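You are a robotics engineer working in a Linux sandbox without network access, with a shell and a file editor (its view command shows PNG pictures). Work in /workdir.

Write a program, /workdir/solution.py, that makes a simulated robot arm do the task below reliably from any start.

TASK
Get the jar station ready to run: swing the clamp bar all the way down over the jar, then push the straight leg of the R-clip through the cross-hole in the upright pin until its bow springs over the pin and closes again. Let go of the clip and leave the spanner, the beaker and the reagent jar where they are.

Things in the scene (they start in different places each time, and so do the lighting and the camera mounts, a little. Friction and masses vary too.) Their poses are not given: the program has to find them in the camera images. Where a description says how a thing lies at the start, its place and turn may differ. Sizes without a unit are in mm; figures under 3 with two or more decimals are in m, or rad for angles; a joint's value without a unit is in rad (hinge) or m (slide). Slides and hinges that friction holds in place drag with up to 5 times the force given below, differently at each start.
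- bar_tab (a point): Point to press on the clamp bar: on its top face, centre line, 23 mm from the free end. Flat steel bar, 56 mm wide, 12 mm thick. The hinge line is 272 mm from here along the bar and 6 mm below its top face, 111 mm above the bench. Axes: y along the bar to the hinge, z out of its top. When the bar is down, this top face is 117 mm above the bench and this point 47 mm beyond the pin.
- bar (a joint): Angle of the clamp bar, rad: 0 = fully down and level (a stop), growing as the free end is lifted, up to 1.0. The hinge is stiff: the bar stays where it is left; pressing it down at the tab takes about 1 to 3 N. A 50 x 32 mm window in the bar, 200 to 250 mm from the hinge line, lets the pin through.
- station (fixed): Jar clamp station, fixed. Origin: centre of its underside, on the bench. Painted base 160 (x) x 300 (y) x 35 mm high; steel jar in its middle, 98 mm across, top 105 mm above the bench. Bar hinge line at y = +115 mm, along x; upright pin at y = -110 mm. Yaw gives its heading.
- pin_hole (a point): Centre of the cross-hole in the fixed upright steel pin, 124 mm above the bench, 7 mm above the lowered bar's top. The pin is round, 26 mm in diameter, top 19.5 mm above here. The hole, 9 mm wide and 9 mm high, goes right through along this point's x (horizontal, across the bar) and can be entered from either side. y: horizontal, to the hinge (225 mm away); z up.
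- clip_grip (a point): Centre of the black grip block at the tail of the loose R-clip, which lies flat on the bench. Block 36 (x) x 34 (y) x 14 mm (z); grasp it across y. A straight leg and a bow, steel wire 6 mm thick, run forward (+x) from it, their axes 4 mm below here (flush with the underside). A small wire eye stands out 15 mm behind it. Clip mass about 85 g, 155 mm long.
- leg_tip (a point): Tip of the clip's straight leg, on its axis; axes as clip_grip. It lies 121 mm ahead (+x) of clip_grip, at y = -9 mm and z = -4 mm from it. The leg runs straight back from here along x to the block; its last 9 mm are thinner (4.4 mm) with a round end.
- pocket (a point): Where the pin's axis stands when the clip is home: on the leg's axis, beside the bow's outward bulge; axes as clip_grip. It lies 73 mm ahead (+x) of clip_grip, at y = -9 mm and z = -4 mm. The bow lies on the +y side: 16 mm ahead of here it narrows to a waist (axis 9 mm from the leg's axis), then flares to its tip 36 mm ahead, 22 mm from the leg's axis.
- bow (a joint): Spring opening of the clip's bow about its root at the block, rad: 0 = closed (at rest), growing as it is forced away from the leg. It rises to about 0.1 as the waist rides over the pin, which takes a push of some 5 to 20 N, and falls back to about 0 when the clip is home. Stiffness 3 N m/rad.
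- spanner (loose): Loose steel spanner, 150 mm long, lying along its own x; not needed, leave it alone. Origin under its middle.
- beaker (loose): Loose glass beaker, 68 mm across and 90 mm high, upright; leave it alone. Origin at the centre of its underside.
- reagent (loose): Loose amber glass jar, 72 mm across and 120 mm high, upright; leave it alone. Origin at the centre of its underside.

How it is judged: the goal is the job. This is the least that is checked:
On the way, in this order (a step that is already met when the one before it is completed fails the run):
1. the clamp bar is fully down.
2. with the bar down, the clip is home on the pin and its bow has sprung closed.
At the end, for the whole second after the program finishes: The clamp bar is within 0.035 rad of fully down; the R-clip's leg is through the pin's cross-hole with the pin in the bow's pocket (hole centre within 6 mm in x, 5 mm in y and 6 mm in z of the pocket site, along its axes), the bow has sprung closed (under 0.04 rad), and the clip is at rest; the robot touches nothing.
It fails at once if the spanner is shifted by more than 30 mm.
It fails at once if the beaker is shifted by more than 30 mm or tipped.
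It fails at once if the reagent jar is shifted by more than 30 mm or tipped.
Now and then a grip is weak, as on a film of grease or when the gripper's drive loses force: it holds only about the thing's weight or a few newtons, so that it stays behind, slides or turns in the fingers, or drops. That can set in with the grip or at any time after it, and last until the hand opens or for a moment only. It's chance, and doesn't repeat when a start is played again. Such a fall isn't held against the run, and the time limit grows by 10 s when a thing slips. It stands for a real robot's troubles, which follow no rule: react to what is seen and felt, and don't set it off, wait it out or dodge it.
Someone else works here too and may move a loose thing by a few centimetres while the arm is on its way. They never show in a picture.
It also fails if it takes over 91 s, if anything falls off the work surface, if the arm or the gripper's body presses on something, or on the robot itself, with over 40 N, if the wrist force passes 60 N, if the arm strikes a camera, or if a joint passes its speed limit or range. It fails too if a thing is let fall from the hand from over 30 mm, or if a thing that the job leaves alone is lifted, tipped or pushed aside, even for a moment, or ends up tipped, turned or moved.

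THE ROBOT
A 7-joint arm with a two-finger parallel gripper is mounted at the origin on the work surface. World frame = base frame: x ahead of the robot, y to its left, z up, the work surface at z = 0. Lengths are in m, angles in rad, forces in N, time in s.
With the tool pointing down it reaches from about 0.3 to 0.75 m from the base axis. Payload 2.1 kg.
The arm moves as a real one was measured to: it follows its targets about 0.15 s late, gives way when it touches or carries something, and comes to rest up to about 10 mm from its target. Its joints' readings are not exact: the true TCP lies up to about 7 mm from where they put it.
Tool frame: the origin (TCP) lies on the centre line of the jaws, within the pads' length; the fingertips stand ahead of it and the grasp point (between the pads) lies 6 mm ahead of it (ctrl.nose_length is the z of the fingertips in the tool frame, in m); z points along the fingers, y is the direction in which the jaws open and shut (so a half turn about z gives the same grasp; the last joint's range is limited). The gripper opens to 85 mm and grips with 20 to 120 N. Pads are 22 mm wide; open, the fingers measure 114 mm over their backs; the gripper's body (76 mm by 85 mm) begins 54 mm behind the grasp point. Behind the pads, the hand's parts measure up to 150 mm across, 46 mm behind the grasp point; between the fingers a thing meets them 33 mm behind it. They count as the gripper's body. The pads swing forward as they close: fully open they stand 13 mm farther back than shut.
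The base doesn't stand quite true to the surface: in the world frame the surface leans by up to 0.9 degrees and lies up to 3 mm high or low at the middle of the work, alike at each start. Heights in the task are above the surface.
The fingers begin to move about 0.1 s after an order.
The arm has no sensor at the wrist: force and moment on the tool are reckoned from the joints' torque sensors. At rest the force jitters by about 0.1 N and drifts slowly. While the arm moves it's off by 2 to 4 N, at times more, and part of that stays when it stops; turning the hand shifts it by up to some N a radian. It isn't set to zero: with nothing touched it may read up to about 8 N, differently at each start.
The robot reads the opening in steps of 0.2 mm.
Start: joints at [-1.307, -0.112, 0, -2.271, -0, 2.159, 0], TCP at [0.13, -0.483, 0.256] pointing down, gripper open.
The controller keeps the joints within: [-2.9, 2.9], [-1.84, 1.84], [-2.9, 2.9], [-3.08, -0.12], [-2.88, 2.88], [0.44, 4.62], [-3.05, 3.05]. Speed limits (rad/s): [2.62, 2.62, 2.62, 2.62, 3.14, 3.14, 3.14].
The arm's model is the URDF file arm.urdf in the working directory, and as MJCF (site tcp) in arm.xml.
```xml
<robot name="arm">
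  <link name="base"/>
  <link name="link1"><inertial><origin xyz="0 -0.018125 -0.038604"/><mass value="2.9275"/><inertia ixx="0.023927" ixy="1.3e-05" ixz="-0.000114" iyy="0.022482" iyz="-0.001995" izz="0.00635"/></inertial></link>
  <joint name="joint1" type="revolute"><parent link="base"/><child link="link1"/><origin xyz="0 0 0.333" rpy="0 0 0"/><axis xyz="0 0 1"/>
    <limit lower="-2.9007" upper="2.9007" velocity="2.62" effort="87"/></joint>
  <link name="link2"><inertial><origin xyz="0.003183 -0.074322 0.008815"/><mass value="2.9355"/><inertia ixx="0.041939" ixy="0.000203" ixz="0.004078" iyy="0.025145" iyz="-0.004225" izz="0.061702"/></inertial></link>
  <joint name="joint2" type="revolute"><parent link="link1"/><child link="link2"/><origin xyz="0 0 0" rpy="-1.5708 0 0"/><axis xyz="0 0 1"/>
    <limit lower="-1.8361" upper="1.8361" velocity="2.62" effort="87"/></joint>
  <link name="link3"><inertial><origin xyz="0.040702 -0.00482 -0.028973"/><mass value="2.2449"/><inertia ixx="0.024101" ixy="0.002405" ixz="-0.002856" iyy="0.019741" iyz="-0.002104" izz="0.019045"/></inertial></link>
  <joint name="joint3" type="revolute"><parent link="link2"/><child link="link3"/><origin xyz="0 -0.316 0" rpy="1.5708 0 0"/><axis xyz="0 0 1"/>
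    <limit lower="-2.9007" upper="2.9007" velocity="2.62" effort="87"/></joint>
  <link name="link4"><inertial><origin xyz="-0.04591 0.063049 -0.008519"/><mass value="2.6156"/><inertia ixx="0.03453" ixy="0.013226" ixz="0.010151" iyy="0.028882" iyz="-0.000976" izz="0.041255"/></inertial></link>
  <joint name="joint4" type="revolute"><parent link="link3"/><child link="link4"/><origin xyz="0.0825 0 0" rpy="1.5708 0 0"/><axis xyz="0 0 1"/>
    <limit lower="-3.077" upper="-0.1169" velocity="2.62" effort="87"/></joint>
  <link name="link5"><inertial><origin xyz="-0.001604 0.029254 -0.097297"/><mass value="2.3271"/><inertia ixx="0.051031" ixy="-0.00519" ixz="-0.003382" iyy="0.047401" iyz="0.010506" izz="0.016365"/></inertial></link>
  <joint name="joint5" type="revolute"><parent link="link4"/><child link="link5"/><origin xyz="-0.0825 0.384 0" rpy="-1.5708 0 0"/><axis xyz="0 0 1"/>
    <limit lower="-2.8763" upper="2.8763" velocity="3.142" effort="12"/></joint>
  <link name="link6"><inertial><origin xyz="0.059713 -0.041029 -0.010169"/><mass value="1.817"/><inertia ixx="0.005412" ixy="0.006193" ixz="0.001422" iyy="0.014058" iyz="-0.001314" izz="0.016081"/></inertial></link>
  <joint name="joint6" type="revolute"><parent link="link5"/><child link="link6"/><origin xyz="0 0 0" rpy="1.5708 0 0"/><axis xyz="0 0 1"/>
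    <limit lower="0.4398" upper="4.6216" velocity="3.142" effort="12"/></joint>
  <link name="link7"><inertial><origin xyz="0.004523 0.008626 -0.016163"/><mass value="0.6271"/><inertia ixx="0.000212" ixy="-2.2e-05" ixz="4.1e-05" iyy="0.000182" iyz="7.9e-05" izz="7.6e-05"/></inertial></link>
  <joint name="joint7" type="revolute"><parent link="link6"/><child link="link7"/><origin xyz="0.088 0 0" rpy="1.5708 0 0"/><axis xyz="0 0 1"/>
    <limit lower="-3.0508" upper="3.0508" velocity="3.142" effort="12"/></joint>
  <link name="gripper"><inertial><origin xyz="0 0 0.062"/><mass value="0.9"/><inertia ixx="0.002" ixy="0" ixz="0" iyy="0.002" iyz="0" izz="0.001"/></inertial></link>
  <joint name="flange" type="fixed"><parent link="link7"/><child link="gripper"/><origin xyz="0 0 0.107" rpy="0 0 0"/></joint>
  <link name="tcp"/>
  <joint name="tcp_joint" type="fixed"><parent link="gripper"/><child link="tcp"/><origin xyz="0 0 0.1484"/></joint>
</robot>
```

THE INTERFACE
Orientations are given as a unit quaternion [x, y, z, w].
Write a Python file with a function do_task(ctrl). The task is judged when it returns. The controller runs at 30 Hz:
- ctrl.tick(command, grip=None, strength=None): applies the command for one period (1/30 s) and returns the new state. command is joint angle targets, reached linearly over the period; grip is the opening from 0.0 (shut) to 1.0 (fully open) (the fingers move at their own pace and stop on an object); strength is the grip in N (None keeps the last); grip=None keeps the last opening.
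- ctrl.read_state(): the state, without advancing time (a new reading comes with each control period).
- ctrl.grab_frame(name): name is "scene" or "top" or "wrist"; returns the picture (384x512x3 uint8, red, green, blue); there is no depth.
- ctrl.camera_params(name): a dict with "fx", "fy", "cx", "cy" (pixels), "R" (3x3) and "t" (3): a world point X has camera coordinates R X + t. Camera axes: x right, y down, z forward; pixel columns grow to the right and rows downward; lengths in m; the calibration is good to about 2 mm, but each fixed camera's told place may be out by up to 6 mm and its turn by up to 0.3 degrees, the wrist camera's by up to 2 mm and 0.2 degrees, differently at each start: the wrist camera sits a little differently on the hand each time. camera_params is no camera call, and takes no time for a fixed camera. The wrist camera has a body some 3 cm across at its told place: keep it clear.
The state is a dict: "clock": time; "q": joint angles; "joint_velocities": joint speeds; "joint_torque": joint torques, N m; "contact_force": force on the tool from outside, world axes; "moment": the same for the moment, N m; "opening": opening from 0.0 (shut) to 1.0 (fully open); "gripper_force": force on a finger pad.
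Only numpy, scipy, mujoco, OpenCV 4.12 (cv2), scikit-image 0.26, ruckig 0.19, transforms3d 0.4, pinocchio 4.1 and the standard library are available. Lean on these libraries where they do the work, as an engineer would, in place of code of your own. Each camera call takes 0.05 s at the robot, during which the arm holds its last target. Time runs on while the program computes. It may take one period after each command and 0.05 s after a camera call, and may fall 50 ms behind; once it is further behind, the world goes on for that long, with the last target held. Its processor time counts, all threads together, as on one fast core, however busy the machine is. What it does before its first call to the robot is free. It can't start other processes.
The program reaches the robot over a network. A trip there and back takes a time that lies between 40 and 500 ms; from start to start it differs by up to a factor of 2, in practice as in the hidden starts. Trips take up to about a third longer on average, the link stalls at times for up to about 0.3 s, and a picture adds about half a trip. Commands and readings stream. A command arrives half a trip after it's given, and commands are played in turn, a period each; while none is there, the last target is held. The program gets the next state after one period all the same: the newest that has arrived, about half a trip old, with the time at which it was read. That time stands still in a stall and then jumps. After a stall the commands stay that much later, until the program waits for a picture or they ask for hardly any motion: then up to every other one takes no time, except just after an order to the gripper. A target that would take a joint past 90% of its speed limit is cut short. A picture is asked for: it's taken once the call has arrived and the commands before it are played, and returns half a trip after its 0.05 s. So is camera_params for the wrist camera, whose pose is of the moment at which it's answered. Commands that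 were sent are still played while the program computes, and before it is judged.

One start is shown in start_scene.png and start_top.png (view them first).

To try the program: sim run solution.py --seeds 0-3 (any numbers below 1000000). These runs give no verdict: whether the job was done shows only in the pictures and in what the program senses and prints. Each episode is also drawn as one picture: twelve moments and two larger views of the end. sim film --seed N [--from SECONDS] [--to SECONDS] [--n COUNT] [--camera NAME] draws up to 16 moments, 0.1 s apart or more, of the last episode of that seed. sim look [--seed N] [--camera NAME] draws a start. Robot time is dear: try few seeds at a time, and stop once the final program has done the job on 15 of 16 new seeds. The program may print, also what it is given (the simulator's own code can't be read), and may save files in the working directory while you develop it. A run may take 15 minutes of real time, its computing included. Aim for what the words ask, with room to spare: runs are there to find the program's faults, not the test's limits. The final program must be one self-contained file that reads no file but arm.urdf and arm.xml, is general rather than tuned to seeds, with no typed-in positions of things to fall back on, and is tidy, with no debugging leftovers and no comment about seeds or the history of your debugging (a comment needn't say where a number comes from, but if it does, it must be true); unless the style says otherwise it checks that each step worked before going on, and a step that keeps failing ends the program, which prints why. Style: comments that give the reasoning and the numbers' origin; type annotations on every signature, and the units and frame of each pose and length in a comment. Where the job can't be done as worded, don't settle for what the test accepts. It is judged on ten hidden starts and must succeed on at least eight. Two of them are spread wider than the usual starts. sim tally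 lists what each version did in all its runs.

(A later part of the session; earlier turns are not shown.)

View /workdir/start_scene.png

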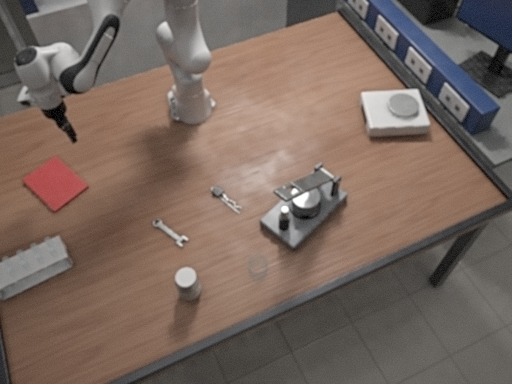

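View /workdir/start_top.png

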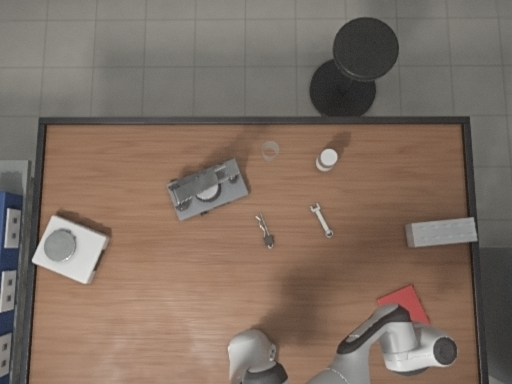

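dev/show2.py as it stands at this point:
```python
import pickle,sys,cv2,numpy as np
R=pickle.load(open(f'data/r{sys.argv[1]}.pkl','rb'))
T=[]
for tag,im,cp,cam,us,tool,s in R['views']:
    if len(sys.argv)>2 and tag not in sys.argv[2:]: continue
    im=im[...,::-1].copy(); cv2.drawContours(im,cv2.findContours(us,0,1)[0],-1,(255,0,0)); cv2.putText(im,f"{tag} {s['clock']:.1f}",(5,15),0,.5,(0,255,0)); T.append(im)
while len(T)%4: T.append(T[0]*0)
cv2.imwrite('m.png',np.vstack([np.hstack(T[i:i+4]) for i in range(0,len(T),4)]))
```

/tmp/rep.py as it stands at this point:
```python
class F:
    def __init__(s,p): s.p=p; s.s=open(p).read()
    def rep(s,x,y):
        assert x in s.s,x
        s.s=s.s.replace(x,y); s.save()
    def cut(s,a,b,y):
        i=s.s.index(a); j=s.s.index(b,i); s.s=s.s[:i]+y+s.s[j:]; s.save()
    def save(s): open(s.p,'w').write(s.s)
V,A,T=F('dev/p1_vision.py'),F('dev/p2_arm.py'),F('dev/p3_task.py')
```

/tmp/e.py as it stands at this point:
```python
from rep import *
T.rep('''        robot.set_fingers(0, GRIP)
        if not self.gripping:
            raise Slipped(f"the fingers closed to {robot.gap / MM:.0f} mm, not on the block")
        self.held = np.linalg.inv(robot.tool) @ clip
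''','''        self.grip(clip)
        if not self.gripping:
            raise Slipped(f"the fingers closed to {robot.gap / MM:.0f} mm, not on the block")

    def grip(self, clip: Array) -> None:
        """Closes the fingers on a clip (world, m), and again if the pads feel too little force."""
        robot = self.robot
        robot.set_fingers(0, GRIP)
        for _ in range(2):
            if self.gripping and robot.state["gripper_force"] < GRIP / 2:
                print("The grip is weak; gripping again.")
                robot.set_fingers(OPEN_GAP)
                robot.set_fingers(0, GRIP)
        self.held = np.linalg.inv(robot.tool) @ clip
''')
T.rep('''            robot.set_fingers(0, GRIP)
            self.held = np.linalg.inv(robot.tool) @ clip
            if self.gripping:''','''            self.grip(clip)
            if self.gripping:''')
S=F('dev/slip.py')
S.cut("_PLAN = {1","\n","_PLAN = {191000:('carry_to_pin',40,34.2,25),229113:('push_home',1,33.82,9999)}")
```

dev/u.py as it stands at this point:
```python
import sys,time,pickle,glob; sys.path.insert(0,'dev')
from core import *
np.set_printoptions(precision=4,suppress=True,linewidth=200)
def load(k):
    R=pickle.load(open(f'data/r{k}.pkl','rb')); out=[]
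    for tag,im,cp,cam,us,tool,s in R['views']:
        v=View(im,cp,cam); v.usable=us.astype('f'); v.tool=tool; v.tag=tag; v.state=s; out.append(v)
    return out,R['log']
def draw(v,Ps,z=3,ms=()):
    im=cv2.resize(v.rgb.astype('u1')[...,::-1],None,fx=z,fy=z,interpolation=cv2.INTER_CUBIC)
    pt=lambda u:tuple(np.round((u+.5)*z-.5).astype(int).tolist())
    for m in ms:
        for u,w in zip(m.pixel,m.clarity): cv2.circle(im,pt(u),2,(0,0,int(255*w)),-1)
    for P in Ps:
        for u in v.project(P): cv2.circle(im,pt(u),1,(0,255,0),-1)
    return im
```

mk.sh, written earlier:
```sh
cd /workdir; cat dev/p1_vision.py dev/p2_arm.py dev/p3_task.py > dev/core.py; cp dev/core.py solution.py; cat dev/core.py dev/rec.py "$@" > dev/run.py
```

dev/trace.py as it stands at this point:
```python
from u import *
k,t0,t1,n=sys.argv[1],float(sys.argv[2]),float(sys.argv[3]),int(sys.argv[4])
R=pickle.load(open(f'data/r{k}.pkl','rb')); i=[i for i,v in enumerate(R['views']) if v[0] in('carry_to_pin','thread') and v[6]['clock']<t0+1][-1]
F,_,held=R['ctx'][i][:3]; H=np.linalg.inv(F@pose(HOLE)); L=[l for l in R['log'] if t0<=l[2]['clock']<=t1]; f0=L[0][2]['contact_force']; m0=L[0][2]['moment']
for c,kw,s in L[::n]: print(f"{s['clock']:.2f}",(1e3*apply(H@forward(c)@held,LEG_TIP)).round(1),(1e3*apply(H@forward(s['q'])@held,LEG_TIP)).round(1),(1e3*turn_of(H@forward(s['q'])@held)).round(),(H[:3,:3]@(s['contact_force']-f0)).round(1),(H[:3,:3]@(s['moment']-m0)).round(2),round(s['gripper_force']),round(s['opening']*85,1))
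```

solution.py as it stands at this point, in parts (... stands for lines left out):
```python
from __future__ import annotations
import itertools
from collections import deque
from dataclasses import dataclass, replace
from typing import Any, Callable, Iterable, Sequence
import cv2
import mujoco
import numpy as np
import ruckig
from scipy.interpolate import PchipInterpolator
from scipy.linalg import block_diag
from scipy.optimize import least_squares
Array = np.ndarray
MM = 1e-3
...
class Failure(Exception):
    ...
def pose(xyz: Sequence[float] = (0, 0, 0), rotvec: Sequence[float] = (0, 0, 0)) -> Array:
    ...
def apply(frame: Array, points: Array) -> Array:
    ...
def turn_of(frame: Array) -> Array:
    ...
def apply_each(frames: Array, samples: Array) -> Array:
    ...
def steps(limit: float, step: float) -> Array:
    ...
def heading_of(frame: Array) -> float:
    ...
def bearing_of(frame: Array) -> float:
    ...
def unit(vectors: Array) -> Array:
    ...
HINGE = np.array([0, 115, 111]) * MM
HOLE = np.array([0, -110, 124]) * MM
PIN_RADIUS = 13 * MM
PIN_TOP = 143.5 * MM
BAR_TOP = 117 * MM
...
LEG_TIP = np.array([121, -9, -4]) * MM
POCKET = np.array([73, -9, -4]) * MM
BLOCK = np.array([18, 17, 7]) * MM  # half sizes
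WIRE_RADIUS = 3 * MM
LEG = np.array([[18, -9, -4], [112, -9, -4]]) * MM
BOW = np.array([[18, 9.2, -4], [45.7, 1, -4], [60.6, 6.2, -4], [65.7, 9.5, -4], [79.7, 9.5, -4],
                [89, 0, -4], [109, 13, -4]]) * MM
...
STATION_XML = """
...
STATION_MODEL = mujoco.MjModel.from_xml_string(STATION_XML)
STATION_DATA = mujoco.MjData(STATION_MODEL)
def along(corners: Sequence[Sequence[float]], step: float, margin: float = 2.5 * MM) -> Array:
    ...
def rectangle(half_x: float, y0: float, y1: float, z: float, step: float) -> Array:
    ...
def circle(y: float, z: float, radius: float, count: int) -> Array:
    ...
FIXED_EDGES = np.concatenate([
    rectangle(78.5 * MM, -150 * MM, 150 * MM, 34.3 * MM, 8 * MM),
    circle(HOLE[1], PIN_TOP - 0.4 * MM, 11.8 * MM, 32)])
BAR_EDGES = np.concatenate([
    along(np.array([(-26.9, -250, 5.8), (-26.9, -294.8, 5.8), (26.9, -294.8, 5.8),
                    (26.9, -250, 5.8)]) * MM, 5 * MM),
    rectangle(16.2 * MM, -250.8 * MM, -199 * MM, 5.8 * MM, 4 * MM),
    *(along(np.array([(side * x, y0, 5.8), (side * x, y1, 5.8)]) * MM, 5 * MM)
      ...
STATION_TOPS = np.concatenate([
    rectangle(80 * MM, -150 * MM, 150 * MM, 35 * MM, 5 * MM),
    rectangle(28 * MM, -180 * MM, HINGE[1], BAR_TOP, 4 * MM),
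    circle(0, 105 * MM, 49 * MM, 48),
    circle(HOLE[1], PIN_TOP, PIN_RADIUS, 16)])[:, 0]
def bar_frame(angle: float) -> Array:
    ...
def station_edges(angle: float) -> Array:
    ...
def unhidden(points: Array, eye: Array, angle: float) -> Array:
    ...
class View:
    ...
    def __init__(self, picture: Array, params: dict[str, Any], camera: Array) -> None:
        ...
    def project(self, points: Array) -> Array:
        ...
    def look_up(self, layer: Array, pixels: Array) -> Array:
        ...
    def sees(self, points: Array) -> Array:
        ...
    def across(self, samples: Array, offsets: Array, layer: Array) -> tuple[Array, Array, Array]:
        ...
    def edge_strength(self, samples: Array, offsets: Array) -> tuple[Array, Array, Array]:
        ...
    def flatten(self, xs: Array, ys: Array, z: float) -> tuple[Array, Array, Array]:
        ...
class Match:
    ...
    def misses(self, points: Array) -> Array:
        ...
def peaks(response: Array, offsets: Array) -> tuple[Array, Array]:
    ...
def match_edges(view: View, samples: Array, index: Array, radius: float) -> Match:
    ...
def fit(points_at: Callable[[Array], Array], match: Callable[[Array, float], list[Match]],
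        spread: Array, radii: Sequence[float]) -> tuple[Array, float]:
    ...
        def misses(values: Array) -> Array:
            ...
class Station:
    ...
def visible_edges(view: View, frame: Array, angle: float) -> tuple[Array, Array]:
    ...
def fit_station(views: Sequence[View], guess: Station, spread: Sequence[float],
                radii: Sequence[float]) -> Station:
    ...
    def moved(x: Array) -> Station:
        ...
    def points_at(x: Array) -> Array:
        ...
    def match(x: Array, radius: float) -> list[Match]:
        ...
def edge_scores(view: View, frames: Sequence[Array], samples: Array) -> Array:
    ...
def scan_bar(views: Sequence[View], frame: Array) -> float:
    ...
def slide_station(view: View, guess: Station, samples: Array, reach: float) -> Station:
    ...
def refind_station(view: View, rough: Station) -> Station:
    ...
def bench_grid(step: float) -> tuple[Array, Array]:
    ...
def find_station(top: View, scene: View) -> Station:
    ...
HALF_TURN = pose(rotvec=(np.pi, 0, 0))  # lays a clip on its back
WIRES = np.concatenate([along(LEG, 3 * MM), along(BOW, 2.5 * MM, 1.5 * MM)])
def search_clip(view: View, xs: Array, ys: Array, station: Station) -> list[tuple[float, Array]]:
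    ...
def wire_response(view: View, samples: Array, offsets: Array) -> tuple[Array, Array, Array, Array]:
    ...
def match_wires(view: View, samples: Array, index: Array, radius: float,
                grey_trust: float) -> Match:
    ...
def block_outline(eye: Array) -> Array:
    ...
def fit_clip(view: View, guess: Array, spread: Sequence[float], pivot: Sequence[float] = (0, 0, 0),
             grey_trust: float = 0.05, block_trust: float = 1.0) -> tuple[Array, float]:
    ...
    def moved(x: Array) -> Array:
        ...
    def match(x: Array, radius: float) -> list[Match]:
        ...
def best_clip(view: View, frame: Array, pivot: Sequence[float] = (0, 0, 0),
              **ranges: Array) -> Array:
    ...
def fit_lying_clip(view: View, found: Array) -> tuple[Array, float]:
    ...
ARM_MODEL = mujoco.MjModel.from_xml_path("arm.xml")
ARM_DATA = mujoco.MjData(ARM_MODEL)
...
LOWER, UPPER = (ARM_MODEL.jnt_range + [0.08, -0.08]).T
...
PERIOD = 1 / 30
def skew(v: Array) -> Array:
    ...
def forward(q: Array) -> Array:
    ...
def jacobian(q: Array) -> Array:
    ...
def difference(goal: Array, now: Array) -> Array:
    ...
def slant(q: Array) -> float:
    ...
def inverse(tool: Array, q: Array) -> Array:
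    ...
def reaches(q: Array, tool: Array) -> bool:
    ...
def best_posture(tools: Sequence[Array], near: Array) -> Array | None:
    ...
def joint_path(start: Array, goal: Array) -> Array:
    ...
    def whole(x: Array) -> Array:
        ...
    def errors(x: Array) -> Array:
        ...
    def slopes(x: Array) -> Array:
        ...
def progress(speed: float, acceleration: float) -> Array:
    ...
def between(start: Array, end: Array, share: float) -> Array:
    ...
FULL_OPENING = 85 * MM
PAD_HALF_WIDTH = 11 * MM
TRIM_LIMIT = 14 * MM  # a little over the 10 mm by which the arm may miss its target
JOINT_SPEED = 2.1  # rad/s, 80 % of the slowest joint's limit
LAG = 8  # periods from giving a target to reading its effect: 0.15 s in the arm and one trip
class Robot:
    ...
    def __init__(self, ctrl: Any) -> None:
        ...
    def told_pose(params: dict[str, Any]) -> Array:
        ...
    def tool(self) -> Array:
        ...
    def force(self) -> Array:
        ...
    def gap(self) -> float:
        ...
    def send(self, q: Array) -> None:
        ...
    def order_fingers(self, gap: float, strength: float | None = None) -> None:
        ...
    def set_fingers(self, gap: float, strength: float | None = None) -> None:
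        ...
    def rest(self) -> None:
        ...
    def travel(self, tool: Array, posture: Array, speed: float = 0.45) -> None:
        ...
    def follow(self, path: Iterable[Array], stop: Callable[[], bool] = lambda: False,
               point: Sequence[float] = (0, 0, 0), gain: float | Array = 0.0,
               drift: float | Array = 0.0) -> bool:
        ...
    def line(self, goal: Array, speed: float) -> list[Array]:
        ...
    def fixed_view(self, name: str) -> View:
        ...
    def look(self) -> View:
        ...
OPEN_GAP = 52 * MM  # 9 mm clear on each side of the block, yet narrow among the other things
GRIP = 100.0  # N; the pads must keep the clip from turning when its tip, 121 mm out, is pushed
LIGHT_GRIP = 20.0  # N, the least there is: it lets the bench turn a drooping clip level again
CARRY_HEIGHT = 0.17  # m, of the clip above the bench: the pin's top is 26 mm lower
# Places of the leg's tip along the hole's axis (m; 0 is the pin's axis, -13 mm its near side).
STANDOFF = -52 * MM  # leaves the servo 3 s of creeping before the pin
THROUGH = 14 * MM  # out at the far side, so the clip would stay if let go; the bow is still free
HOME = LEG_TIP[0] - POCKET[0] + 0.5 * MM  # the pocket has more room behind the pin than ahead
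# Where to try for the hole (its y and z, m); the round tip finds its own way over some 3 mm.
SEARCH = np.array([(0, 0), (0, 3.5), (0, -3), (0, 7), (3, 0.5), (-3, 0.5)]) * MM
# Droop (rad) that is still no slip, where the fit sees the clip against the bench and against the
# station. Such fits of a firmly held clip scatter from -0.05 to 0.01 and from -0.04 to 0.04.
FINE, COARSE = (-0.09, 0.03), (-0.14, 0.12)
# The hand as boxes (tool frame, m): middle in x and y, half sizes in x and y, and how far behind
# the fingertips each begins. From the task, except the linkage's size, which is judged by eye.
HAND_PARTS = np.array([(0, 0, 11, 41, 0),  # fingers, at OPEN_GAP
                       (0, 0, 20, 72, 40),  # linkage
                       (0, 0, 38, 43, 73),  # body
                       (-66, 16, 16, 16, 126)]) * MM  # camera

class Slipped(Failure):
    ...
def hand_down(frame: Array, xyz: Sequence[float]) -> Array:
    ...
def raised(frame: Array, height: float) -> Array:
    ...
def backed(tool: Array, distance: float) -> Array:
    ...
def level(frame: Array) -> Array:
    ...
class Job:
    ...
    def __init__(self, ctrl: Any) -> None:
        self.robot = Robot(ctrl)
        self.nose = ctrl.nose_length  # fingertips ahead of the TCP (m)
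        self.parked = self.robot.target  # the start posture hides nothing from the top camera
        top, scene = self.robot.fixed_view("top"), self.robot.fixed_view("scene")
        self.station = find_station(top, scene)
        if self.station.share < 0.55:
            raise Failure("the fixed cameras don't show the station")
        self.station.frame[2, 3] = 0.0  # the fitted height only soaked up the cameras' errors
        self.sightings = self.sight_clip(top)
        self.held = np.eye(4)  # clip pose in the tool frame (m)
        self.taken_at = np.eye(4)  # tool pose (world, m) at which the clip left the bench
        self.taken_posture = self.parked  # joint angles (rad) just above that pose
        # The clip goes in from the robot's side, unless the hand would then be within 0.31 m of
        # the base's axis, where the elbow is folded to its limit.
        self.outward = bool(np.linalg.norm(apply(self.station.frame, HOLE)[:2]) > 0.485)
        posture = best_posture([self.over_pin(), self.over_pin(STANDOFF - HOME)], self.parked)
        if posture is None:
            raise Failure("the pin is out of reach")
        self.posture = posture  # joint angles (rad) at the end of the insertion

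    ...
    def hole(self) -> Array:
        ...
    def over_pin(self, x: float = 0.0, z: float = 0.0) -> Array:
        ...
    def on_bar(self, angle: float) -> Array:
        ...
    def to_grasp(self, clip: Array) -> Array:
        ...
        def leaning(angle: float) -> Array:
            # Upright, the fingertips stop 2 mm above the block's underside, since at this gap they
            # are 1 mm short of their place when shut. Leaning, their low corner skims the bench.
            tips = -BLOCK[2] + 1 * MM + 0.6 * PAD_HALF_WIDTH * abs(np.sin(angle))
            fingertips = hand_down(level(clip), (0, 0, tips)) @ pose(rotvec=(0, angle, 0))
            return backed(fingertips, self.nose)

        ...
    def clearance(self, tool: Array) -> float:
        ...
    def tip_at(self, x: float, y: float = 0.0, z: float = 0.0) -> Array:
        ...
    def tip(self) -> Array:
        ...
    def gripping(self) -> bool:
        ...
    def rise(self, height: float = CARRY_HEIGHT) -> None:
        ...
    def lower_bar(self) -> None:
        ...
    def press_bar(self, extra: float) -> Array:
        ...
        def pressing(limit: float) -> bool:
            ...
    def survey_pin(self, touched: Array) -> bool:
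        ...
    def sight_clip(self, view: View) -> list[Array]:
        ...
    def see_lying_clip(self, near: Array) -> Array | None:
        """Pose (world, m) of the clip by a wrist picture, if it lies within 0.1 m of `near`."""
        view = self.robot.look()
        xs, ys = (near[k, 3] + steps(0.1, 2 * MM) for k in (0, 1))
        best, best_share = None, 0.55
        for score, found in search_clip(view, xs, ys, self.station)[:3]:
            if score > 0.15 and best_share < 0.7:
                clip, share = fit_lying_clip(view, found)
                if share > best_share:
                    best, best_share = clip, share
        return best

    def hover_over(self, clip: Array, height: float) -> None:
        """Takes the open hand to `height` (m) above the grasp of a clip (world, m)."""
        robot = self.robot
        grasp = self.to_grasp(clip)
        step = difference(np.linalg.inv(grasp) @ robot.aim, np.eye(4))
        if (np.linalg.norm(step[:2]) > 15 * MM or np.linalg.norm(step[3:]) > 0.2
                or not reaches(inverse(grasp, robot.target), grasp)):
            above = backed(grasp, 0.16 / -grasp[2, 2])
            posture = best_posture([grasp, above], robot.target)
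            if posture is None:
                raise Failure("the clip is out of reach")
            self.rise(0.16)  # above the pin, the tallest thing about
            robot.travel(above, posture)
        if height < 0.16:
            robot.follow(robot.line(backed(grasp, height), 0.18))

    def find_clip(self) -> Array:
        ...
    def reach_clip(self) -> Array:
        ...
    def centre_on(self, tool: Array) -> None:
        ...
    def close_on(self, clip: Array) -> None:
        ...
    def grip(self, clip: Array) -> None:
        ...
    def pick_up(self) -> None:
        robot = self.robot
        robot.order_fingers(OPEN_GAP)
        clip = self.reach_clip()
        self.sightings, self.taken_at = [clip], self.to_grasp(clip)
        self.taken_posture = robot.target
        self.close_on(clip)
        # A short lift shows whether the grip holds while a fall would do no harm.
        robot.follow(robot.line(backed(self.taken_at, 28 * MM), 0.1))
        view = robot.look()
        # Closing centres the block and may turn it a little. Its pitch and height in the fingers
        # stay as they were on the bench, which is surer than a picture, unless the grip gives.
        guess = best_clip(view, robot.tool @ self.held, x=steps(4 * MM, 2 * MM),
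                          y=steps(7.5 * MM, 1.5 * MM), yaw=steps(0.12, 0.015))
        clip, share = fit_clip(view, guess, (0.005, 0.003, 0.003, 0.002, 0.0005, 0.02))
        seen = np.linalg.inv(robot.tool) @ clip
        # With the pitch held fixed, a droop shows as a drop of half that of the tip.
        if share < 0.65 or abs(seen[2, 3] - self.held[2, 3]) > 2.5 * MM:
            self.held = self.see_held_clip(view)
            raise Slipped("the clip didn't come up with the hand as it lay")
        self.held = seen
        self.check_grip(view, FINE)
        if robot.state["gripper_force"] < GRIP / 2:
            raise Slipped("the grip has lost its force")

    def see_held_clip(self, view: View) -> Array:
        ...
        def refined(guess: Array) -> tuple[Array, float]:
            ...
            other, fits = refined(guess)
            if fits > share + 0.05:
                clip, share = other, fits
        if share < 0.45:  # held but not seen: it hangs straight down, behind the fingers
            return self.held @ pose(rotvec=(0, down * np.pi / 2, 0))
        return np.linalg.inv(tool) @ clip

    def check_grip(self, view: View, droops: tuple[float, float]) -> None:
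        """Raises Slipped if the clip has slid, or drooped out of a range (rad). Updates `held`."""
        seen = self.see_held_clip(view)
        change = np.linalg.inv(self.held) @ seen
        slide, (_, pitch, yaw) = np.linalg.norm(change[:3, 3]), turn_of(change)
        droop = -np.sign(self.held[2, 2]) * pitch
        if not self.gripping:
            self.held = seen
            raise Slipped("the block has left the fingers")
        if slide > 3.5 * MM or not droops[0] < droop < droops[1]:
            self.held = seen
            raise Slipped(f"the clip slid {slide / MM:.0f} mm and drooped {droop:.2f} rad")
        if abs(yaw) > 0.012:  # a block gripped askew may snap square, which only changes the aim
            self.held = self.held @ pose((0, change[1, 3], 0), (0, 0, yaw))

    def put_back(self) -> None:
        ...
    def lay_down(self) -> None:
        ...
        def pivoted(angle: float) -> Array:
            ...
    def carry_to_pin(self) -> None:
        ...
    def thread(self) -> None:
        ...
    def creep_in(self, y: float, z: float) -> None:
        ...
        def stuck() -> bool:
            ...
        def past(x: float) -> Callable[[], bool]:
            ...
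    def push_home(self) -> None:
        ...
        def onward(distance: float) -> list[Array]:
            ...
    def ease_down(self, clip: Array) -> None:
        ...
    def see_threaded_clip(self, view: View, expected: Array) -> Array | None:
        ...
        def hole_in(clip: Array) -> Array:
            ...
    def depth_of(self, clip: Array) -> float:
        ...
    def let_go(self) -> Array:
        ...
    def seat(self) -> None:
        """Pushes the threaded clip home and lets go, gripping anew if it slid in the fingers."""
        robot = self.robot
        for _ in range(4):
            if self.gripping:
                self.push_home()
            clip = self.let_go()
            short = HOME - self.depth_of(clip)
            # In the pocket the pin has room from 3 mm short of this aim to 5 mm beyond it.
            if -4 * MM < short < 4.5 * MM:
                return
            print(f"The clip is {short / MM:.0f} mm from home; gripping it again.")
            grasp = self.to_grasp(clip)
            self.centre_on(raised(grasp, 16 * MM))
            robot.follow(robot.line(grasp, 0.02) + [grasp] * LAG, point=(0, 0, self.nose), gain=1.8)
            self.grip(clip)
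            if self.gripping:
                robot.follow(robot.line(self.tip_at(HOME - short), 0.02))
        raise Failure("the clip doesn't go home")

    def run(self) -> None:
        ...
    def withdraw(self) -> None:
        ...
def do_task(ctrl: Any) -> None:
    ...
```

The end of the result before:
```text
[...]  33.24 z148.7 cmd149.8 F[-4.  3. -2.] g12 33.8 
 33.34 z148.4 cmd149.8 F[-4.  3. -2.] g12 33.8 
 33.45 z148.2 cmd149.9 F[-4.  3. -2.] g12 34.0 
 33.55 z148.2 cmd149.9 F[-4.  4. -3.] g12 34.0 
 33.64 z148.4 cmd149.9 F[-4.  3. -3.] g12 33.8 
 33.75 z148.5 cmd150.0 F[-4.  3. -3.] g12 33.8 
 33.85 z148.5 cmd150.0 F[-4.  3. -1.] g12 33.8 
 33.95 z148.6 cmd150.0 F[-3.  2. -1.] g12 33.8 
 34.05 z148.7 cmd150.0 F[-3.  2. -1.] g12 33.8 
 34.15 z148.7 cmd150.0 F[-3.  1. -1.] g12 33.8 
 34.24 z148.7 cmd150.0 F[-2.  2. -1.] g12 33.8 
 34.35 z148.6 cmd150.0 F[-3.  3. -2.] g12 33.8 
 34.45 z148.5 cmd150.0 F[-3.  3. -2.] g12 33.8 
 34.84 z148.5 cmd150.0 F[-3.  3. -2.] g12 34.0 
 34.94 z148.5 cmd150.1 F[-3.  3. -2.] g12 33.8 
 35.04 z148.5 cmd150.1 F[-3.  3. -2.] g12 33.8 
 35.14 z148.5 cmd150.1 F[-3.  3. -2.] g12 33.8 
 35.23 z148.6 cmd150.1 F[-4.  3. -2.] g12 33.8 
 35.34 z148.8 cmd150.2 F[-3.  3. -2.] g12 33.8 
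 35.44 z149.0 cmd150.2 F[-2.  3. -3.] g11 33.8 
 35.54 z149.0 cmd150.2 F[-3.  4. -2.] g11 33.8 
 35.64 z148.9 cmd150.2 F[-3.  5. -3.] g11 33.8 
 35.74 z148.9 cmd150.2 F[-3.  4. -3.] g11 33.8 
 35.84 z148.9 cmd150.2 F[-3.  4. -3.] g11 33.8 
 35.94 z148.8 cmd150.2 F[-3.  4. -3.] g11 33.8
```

```bash
cd /workdir && python dev/show2.py 191000 see_lying_clip pick_up let_go; sim tally | tail -4; sed -i "s/^_PLAN = .*/_PLAN = {229113:('push_home',1,34.2,9999), 157067:('carry_to_pin',60,34.0,5)}/" dev/slip.py; sh dev/mk.sh dev/slip.py; sim run dev/run.py --seeds 11,13
```

View /workdir/m.png

```text
version 11, dev/run.py: 2 runs, on seeds 8,156; peak wrist force 20 N, highest fall 11 mm, largest shift of a thing to be left alone 0 mm
version 12, dev/run.py: 3 runs, on seeds 9-11; peak wrist force 22 N, highest fall 118 mm, largest shift of a thing to be left alone 2 mm
version 13, dev/run.py: 2 runs, on seeds 9,11; peak wrist force 17 N, highest fall 112 mm, largest shift of a thing to be left alone 9 mm
The program as it stands hasn't run.
seed 11: ran (58.42 s, 0.82 s of it while the program computed)
  peaks (forces smoothed over 0.04 s; joint_speed as a share of its limit): {'wrist_N': 14.73, 'joint_speed': 0.57}
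  printed:
      0.0 __init__ (array([0.524, 0.325]), -0.09, np.float64(0.52), 0.85, array([ 0.5,  0.1, -0. , -2.4, -0. ,  2.4, -2.6]))
      refind [0.543 0.325 0.005] [-0.001 -0.022 -0.12 ] 0.51 0.81
      9.9 press_bar [516.428 165.223 119.3  ]
       vis [525.823 217.826 127.229] -0.004 touch-vis -0.9
     12.8 survey_pin (True, array([525.627, 218.29 , 126.88 ]), array([-0.001, -0.022, -0.123]), 0.79)
      [1.00] 15.4 see_lying_clip (array([630.5  ,  31.385,  11.87 ]), array([ 0.   , -0.   , -1.792]))
      [0.96] 17.1 see_lying_clip (array([630.128,  33.096,   9.779]), array([ 0.  , -0.  , -1.79]))
     20.6 close_on [-1.5 -4.7 19.9] [  2.  15. -17.] tip [-122.2  -15.7   25.7]
      [0.94]  [0.92] 21.9 see_held_clip [-0.7 -1.9 20. ] [  2.  -6. -28.] tip [-121.4  -14.3   23.3] gap 31.2 99N tip [ 112.7 -288.2 -106. ]
     21.9 pick_up [-0.8 -1.6 20. ] [  2.  15. -36.] tip [-121.3  -14.9   25.8]
      [0.70]  [0.82] 25.7 see_held_clip [-0.9 -1.8 19.7] [  3. -84. -10.] tip [-121.7  -12.    13.5] gap 31.2 99N tip [-58.1  -4.2  -4.8]
    Starting over with the clip: the clip slid 0 mm and drooped -0.10 rad.
     31.6 put_back 
      [0.89] 32.1 see_lying_clip (array([621.039,  28.183,  10.446]), array([-0.   , -0.   , -1.771]))
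      [0.98] 33.6 see_lying_clip (array([621.669,  27.967,   9.953]), array([-0.   , -0.   , -1.776]))
    The grip is weak; gripping again.
     39.2 close_on [-1.3 -4.5 19.7] [ 4. 14.  1.] tip [-122.3  -13.4   25.5]
      [0.95]  [0.96] 40.6 see_held_clip [-0.5 -1.7 19.8] [  4. -11.   2.] tip [-121.6  -10.5   22.5] gap 31.2 101N tip [ 108.1 -295.  -104.1]
     40.6 pick_up [-0.7 -1.5 19.8] [ 4. 14. -5.] tip [-121.6  -11.1   25.6]
      [0.69]  [0.81] 44.4 see_held_clip [-0.3 -1.4 19.8] [ 4. -4. -1.] tip [-121.3  -10.6   23.4] gap 31.2 100N tip [-58.1  -4.2  -4.8]
      [0.83]  [0.37] 50.8 see_held_clip [-0.5 -1.6 19.8] [ 4. -7.  9.] tip [-121.6   -9.5   23. ] gap 31.2 100N tip [16.9  0.3  0. ]
       >>> WEAK {'n': 0, 'gap': 34.2, 'dur': 9999}
      [0.60] 53.1 see_threaded_clip (34.1, array([ 86.9, -11.9,  -5.9]), array([-0.025, -0.115, -0.01 ]))
     54.6 push_home [48.017  3.184  2.573]
      [0.71] 55.6 see_threaded_clip (46.5, array([ 74.5, -11.7,  -5.8]), array([ 0.029, -0.174,  0.001]))
    The bar is down and the clip is home.
    rec 229113
seed 13: ran (42.83 s, 0.9 s of it while the program computed)
  peaks (forces smoothed over 0.04 s; joint_speed as a share of its limit): {'wrist_N': 17.42, 'joint_speed': 0.68}; upsets: ['clip was moved 32 mm at 6.0 s']
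  printed:
      0.0 __init__ (array([0.661, 0.131]), -0.12, np.float64(0.5), 0.9, array([-0.8,  0.4,  0.9, -2.1, -0.5,  2.3, -2.6]))
      refind [0.668 0.123 0.005] [-0.    -0.023 -0.141] 0.48 0.83
      9.6 press_bar [635.265 -35.045 122.019]
       vis [648.361  15.719 128.597] 0.002 touch-vis 0.6
     12.9 survey_pin (True, array([648.068,  15.94 , 128.824]), array([-0.001, -0.023, -0.143]), 0.85)
      [0.92] 15.7 see_lying_clip (array([ 638.293, -156.898,   16.776]), array([ 0.   , -0.   , -1.516]))
      [0.94] 18.0 see_lying_clip (array([ 638.303, -156.372,   13.554]), array([ 0.   , -0.   , -1.505]))
     21.5 close_on [ 0.  -1.1 18.6] [18.  5. 12.] tip [-121.    -8.6   23.4]
      [0.88]  [0.89] 23.3 see_held_clip [ 1.  -2.  18.4] [ 19. -23.  19.] tip [-120.2   -8.7   19.7] gap 31.1 100N tip [  40.4 -292.8  -98.3]
     23.3 pick_up [ 0.8 -1.9 18.4] [18.  5. 12.] tip [-120.2   -9.3   23.1]
       >>> WEAK {'n': 0, 'gap': 34.0, 'dur': 5}
      [0.79]  [0.67] 27.6 see_held_clip [ 0.8 -2.1 18.4] [ 19. -44.  29.] tip [-120.5   -7.5   17.2] gap 31.1 102N tip [-59.5  -0.9  -3.7]
      [0.52]  [0.62] 34.1 see_held_clip [ 0.3 -1.8 18.4] [18. 92.  1.] tip [-119.9  -10.4   33.7] gap 31.1 102N tip [15.2  1.2 -0.5]
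      [0.61] 36.6 see_threaded_clip (34.8, array([ 86.2, -10.4,  -5.4]), array([ 0.015, -0.115, -0.007]))
     38.8 push_home [48.781 -3.679  0.051]
      [0.79] 39.9 see_threaded_clip (46.5, array([74.5, -8.2, -4.5]), array([ 0.013, -0.172, -0.016]))
    The bar is down and the clip is home.
    rec 157067
seed 11 drawn, picture: /workdir/pics/film_40_11.png
seed 13 drawn, picture: /workdir/pics/film_40_13.png
2 run
```

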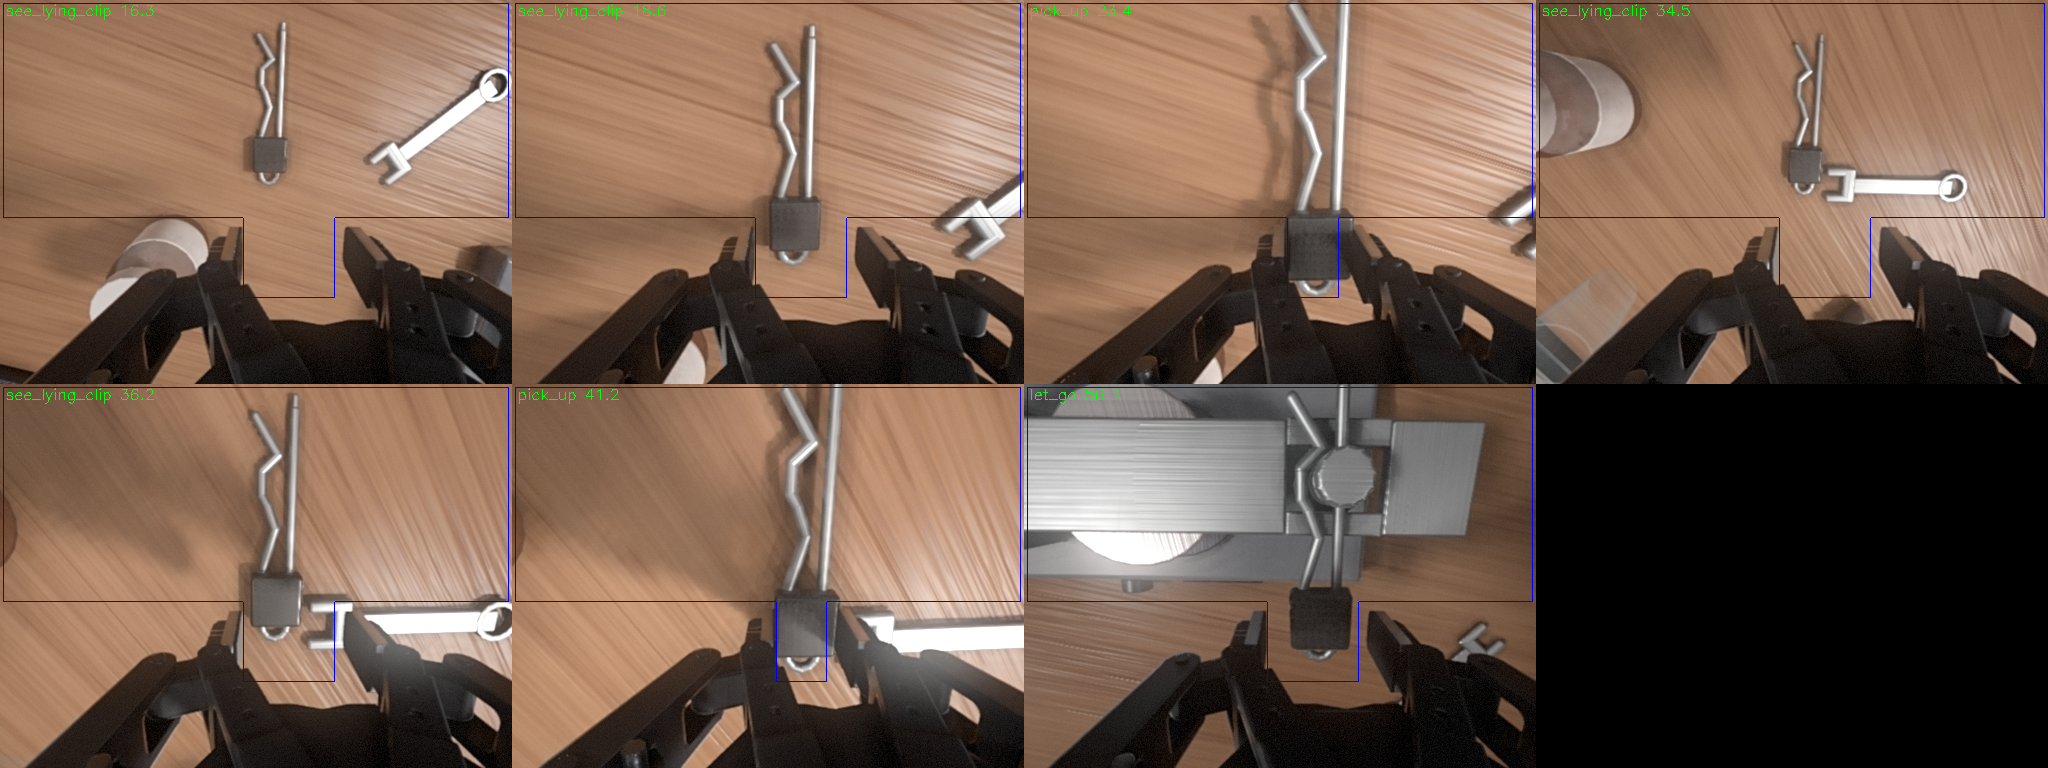

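```bash
cd /workdir && cat > /tmp/e.py <<'E'
from rep import *
V.s+='''

def hemmed_in(view: View, clip: Array) -> bool:
    """Whether something grey lies on the bench where a finger would go beside a clip (world, m)."""
    wood = max(np.percentile(view.orange[view.usable > 0], 75), 0.08)
    x, y = (a.ravel() for a in np.meshgrid(steps(12 * MM, 2 * MM), np.arange(23, 38, 2) * MM))
    for side in (1, -1):
        points = apply(clip, np.c_[x, side * y, 0 * x]) - [0, 0, 3 * MM]
        grey = view.look_up(view.orange, view.project(points)[:, None])[:, 0] < 0.4 * wood
        if np.mean(grey & view.sees(points)) > 0.08:
            return True
    return False
'''; V.save()
T.rep('''                    best, best_share = clip, share
''','''                    best, best_share = clip, share
        if best is not None and hemmed_in(view, best):
            self.grip_height = 6 * MM  # the spanner's thickness, as a finger felt it
''')
T.rep("tips = -BLOCK[2] + 1 * MM + 0.6 *","tips = self.grip_height - BLOCK[2] + 1 * MM + 0.6 *")
T.rep("        self.sightings = self.sight_clip(top)\n","        self.sightings = self.sight_clip(top)\n        self.grip_height = 0.0  # how much higher than usual the block must be gripped (m)\n")
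T.rep('''        robot.order_fingers(OPEN_GAP)
        clip = self.reach_clip()''','''        robot.order_fingers(OPEN_GAP)
        self.grip_height = 0.0
        clip = self.reach_clip()''')
T.cut("# Droop (rad) that","# The hand as boxes",'''# Droop (rad) that is still no slip, before and at the pin. Fits of a firmly held clip scatter up
# to about 0.01 where the bench is behind it, and up to about 0.1 where the grey station is.
FINE, COARSE = 0.04, 0.12
''')
T.rep("droops: tuple[float, float]) -> None:","limit: float) -> None:")
T.rep("or drooped out of a range (rad).","or drooped by over `limit` (rad).")
T.rep("        if slide > 3.5 * MM or not droops[0] < droop < droops[1]:","        # It hardly ever turns upward, while highlights make fits read up to 0.11 rad that way.\n        if slide > 3.5 * MM or not -0.16 < droop < limit:")
T.rep('''            self.held = self.held @ pose((0, change[1, 3], 0), (0, 0, yaw))
''','''            turned = self.robot.tool @ self.held @ pose((0, change[1, 3], 0), (0, 0, yaw))
            # An error in the pitch shows as yaw too, so fit again with only y and yaw free.
            clip = fit_clip(view, turned, (1e-5, 0.001, 1e-5, 1e-5, 1e-5, 0.02), block_trust=0.05)[0]
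            self.held = np.linalg.inv(self.robot.tool) @ clip
''')
E
PYTHONPATH=/tmp python /tmp/e.py; sh dev/mk.sh; cat > dev/t15.py <<'E'
from u import *
np.set_printoptions(precision=1)
for k in sys.argv[1:]:
    R=pickle.load(open(f'data/r{k}.pkl','rb')); V,_=load(k); j=Job.__new__(Job); print(k,end=' ')
    for v,c in zip(V,R['ctx']):
        j.station=Station(*c[:2]); j.robot=type('R',(),dict(look=lambda s:v,tool=v.tool,gap=v.state['opening']*.085))(); j.grip_height=0; j.held=c[2]
        if v.tag=='see_lying_clip': j.see_lying_clip(c[4]['near']); print(int(j.grip_height*1e3),end=' ')
        if v.tag=='thread':
            s=j.see_held_clip(v); ch=np.linalg.inv(c[2])@s; old=c[2]@pose((0,ch[1,3],0),(0,0,turn_of(ch)[2]))
            try: j.check_grip(v,.12)
            except Slipped: print('slip',end=' '); continue
            print(f"[p{turn_of(ch)[1]:.2f} y {1e3*apply(c[2],LEG_TIP)[1]:.1f} {1e3*apply(old,LEG_TIP)[1]:.1f} {1e3*apply(j.held,LEG_TIP)[1]:.1f}]",end=' ')
    print()
E
OMP_NUM_THREADS=1 python dev/t15.py 191000 211796 281241 229113 317506 41078 230515 157067 97635 67311 156055 39049
```

```text
191000 0 0 slip 6 6 [p0.00 y -13.1 -12.8 -13.1] [p-0.11 y -13.1 -10.2 -11.8] 
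211796 0 0 [p-0.01 y -5.1 -5.2 -5.1] slip 0 0 0 0 [p-0.01 y -7.7 -7.6 -7.7] [p-0.01 y -7.7 -7.6 -7.7] 
281241 0 0 0 0 0 0 [p-0.04 y -7.5 -6.0 -6.9] slip 
229113 0 0 [p-0.10 y -14.9 -12.0 -14.4] 0 0 [p-0.02 y -11.1 -10.6 -11.1] [p-0.02 y -11.1 -9.5 -9.7] 
317506 0 0 [p0.02 y -3.4 -4.5 -4.0] [p0.03 y -4.5 -4.0 -3.6] 
41078 0 0 [p-0.04 y -13.0 -11.8 -13.0] 0 0 [p-0.04 y -11.9 -10.8 -11.7] [p-0.07 y -10.7 -9.7 -10.7] 
230515 0 0 [p-0.03 y -7.6 -6.4 -7.4] [p-0.00 y -6.4 -7.8 -8.0] 
157067 0 0 [p-0.05 y -9.3 -7.4 -8.8] [p0.09 y -7.4 -10.6 -10.0] 
97635 0 0 [p0.00 y -2.4 -9.8 -9.7] 0 0 [p-0.03 y -0.9 0.2 -0.6] [p-0.00 y -0.9 1.5 1.3] 
67311 0 0 0 0 [p-0.01 y -10.0 -9.3 -10.0] [p-0.03 y -10.0 -10.1 -10.0] 
156055 0 0 [p-0.06 y -4.1 -2.5 -3.9] [p-0.02 y -4.1 -1.4 -1.9] 
39049 0 0 [p-0.00 y -12.2 -12.0 -12.2] [p-0.12 y -12.2 -9.2 -10.5]
```

```bash
cd /workdir && cat > /tmp/e.py <<'E'
from rep import *
T.rep('''            grasp = self.to_grasp(clip)
            self.centre_on(raised''','''            self.grip_height = 0.0
            grasp = self.to_grasp(clip)
            self.centre_on(raised''')
S=F('dev/slip.py')
S.cut("_PLAN = {2","\n","_PLAN = {191000:('carry_to_pin',40,34.0,30),141921:('push_home',1,38,9999)}")
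S.s+='''
_sv = Job.survey_pin
def _s2(self, t):
    o = _sv(self, t)
    if int(abs(self.robot.ctrl.camera_params('top')['t'][0]) * 1e7) == 138875: self.station.frame[2, 3] += .0055
    return o
Job.survey_pin = _s2
'''; S.save()
E
PYTHONPATH=/tmp python /tmp/e.py; sh dev/mk.sh dev/slip.py; sim run dev/run.py --seeds 9,14,15
```

```text
seed 9: ran (69.53 s, 1.02 s of it while the program computed)
  peaks (forces smoothed over 0.04 s; joint_speed as a share of its limit): {'wrist_N': 12.87, 'joint_speed': 0.68}; upsets: ['clip was moved 22 mm at 15.0 s']
  printed:
      0.0 __init__ (array([0.618, 0.221]), 0.19, np.float64(0.73), 0.84, array([-0.9,  0.5,  1.1, -2.1, -0.6,  2.2, -2.7]))
      refind [0.626 0.216 0.006] [ 0.001 -0.018  0.164] 0.73 0.92
     10.0 press_bar [644.62   53.787 121.259]
       vis [641.737 105.511 127.461] 0.003 touch-vis 0.8
     13.2 survey_pin (True, array([641.41 , 105.718, 127.789]), array([ 0.   , -0.018,  0.165]), 0.84)
      [0.97] 16.3 see_lying_clip (array([ 550.573, -206.78 ,   13.797]), array([-0.   , -0.   , -2.861]))
      [0.97] 18.6 see_lying_clip (array([ 550.943, -205.934,   12.657]), array([ 0.   , -0.   , -2.857]))
     22.1 close_on [-2.1 -1.1 18.6] [-0. 16.  7.] tip [-123.1   -9.3   24.5]
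      [0.73]  [0.57]  [0.69] 23.5 see_held_clip [-8.5 -0.8 24.6] [ -1. 135. -12.] tip [-127.7  -11.2   44.8] gap 0.0 0N tip [-254.  -303.3  -97.1]
    Starting over with the clip: the clip didn't come up with the hand as it lay.
     24.3 put_back 
      [0.97] 24.8 see_lying_clip (array([ 555.969, -209.842,   12.565]), array([-0.   , -0.   , -2.857]))
      [0.95] 26.1 see_lying_clip (array([ 556.092, -210.05 ,   12.898]), array([-0.   , -0.   , -2.858]))
     30.2 close_on [-1.8 -1.4 19.4] [-1. 16.  9.] tip [-122.8   -9.3   25.4]
      [0.94]  [0.92] 31.4 see_held_clip [-1.  -1.9 19.8] [-0.  7. 17.] tip [-122.1   -8.9   24.7] gap 31.1 100N tip [-249.  -308.1  -98. ]
     31.4 pick_up [-1.  -1.7 19.8] [-1. 16. 12.] tip [-122.    -9.2   25.8]
       >>> WEAK {'n': 0, 'gap': 34.0, 'dur': 30}
      [0.00]  [0.02] 35.6 see_held_clip [-1.  -1.7 19.8] [ -10. 1587.    9.] tip [  4.9 -10.8 140.7] gap 0.0 0N tip [-59.3   1.2  -2.6]
    Starting over with the clip: the block has left the fingers.
     36.3 put_back 
      [0.92] 43.1 see_lying_clip (array([ 547.302, -109.493,   14.935]), array([-0.   ,  0.   , -2.123]))
      [0.92] 46.3 see_lying_clip (array([ 545.142, -108.404,   11.733]), array([-0.   , -0.   , -2.123]))
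     50.0 close_on [-0.7 -2.1 25.4] [15. -3. 20.] tip [-121.8   -8.6   29.1]
      [0.94]  [0.93] 51.3 see_held_clip [ 0.7 -1.9 25.5] [ 15. -24.  24.] tip [-120.6   -7.9   26.7] gap 30.3 99N tip [-207.5 -283.4  -98.1]
     51.3 pick_up [ 0.6 -1.6 25.4] [15. -3. 17.] tip [-120.5   -8.5   29.2]
      [0.88] 55.3 see_held_clip [ 0.9 -0.9 25.4] [15. -7. 11.] tip [-120.2   -8.5   28.8] gap 30.3 99N tip [-60.3   1.6  -3.4]
      [0.63]  [0.82] 62.0 see_held_clip [ 0.4 -1.1 25.5] [15. 47.  1.] tip [-120.3   -9.9   35.3] gap 30.3 99N tip [17.3  0.9 -0.4]
      [0.83]  [0.65] 64.2 see_threaded_clip (37.8, array([83.2, -9.6, -3.9]), array([ 0.023, -0.026, -0.017]))
     65.6 push_home [47.29  -1.838  0.03 ]
      [0.78] 66.7 see_threaded_clip (45.8, array([75.2, -9.3, -4.6]), array([ 0.004, -0.159,  0.058]))
    The bar is down and the clip is home.
    rec 191000
seed 14: ran (53.89 s, 0.95 s of it while the program computed)
  peaks (forces smoothed over 0.04 s; joint_speed as a share of its limit): {'wrist_N': 15.56, 'joint_speed': 0.71}
  printed:
      0.0 __init__ (array([0.56 , 0.281]), 0.5, np.float64(0.73), 0.81, array([ 1.2,  0.4, -1. , -2.1,  0.5,  2.3,  2.6]))
      refind [0.573 0.269 0.003] [ 0.001 -0.008  0.47 ] 0.73 0.93
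     10.3 press_bar [636.693 127.695 120.713]
       vis [621.545 174.367 125.939] -0.001 touch-vis 1.8
     13.4 survey_pin (True, array([621.41 , 174.895, 126.652]), array([ 0.001, -0.008,  0.472]), 0.81)
      [0.93] 17.1 see_lying_clip (array([ 684.641, -223.755,   10.923]), array([0.   , 0.   , 3.093]))
      [0.89] 19.4 see_lying_clip (array([ 684.263, -221.238,   12.259]), array([0.   , 0.   , 3.101]))
     23.1 close_on [-1.3 -7.2 20.4] [-3. 13. -2.] tip [-122.2  -16.5   26. ]
      [0.94]  [0.93] 24.4 see_held_clip [-0.8 -1.4 19.6] [ -3.  21. -52.] tip [-121.1  -16.7   26.1] gap 31.4 97N tip [-214.7 -317.8 -103.3]
     24.4 pick_up [-0.7 -1.4 19.6] [ -3.  13. -51.] tip [-121.   -16.5   25.1]
      [0.91] 29.1 see_held_clip [-0.8 -2.  19.6] [ -3.   9. -40.] tip [-121.3  -15.8   24.6] gap 31.4 97N tip [-61.7  -2.7  -4.3]
      [0.83]  [0.70] 35.6 see_held_clip [-0.6 -1.7 19.6] [ -3.   4. -36.] tip [-121.2  -15.    24.1] gap 31.4 98N tip [15.8 -0.6  0. ]
      [0.84]   >>> WEAK {'n': 0, 'gap': 38, 'dur': 9999}
      [0.70] 37.9 see_threaded_clip (9.6, array([111.4,  -9.2, -10.4]), array([-0.003, -0.202, -0.044]))
     39.3 push_home [7.439 1.146 3.321]
      [0.78] 40.3 see_threaded_clip (6.2, array([114.8,  -9.8,  -4.7]), array([ 0.026, -0.197, -0.032]))
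    The clip is 42 mm from home; gripping it again.
      [0.53] 48.6 see_threaded_clip (36.2, array([ 84.8, -11.6,  -4. ]), array([-0.012, -0.096,  0.   ]))
     50.0 push_home [47.53   1.709  0.502]
      [0.60] 51.0 see_threaded_clip (46.4, array([74.6, -9.9, -3.4]), array([ 0.026, -0.134, -0.003]))
    The bar is down and the clip is home.
    rec 141921
seed 15: ran (44.91 s, 7.02 s of it while the program computed)
  peaks (forces smoothed over 0.04 s; joint_speed as a share of its limit): {'wrist_N': 15.24, 'joint_speed': 0.57}
  printed:
      0.0 __init__ (array([0.578, 0.283]), -0.52, np.float64(0.7), 0.86, array([ 0.5,  0.1, -0. , -2.3, -0. ,  2.4, -2.2]))
      refind [0.59  0.272 0.008] [-0.006 -0.023 -0.554] 0.68 0.91
     10.8 press_bar [500.113 136.403 119.466]
       vis [529.481 182.946 129.112] -0.004 touch-vis -2.6
     13.9 survey_pin (True, array([529.322, 182.812, 128.08 ]), array([-0.005, -0.022, -0.549]), 0.81)
      [0.96] 17.7 see_lying_clip (array([ 536.208, -213.603,    8.368]), array([-0.   , -0.   ,  1.717]))
      [0.56]  [0.56]  [0.26]  [0.24]  [0.35]  [0.28] 20.0 see_lying_clip (array([ 535.664, -201.842,    4.334]), array([ 0.   , -0.   ,  1.718]))
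      [0.42]  [0.54]  [0.27]  [0.40]  [0.27]  [0.33] 21.9 see_lying_clip None
      [0.53]  [0.63]  [0.34]  [0.31]  [0.33]  [0.34] 23.0 see_lying_clip (array([ 535.89 , -205.468,    2.564]), array([ 0.327, -0.291,  1.745]))
      [0.45]  [0.53]  [0.42]  [0.43]  [0.37]  [0.28] 25.1 see_lying_clip None
      [0.42]  [0.53]  [0.41]  [0.40]  [0.35]  [0.31] 26.1 see_lying_clip None
      [0.95] 32.8 see_lying_clip (array([ 535.764, -213.374,   10.307]), array([-0.   , -0.   ,  1.719]))
      [0.47]  [0.47]  [0.30]  [0.33]  [0.34]  [0.31] 35.1 see_lying_clip None
      [0.47]  [0.57]  [0.37]  [0.30]  [0.40]  [0.29] 36.5 see_lying_clip None
      [0.95] 43.4 see_lying_clip (array([ 535.765, -213.291,   10.27 ]), array([-0.  , -0.  ,  1.72]))
    Stopped: the clip doesn't stay in one place.
    rec 138875
seed 9 drawn, picture: /workdir/pics/film_43_9.png
seed 14 drawn, picture: /workdir/pics/film_43_14.png
seed 15 drawn, picture: /workdir/pics/film_43_15.png
3 run
```

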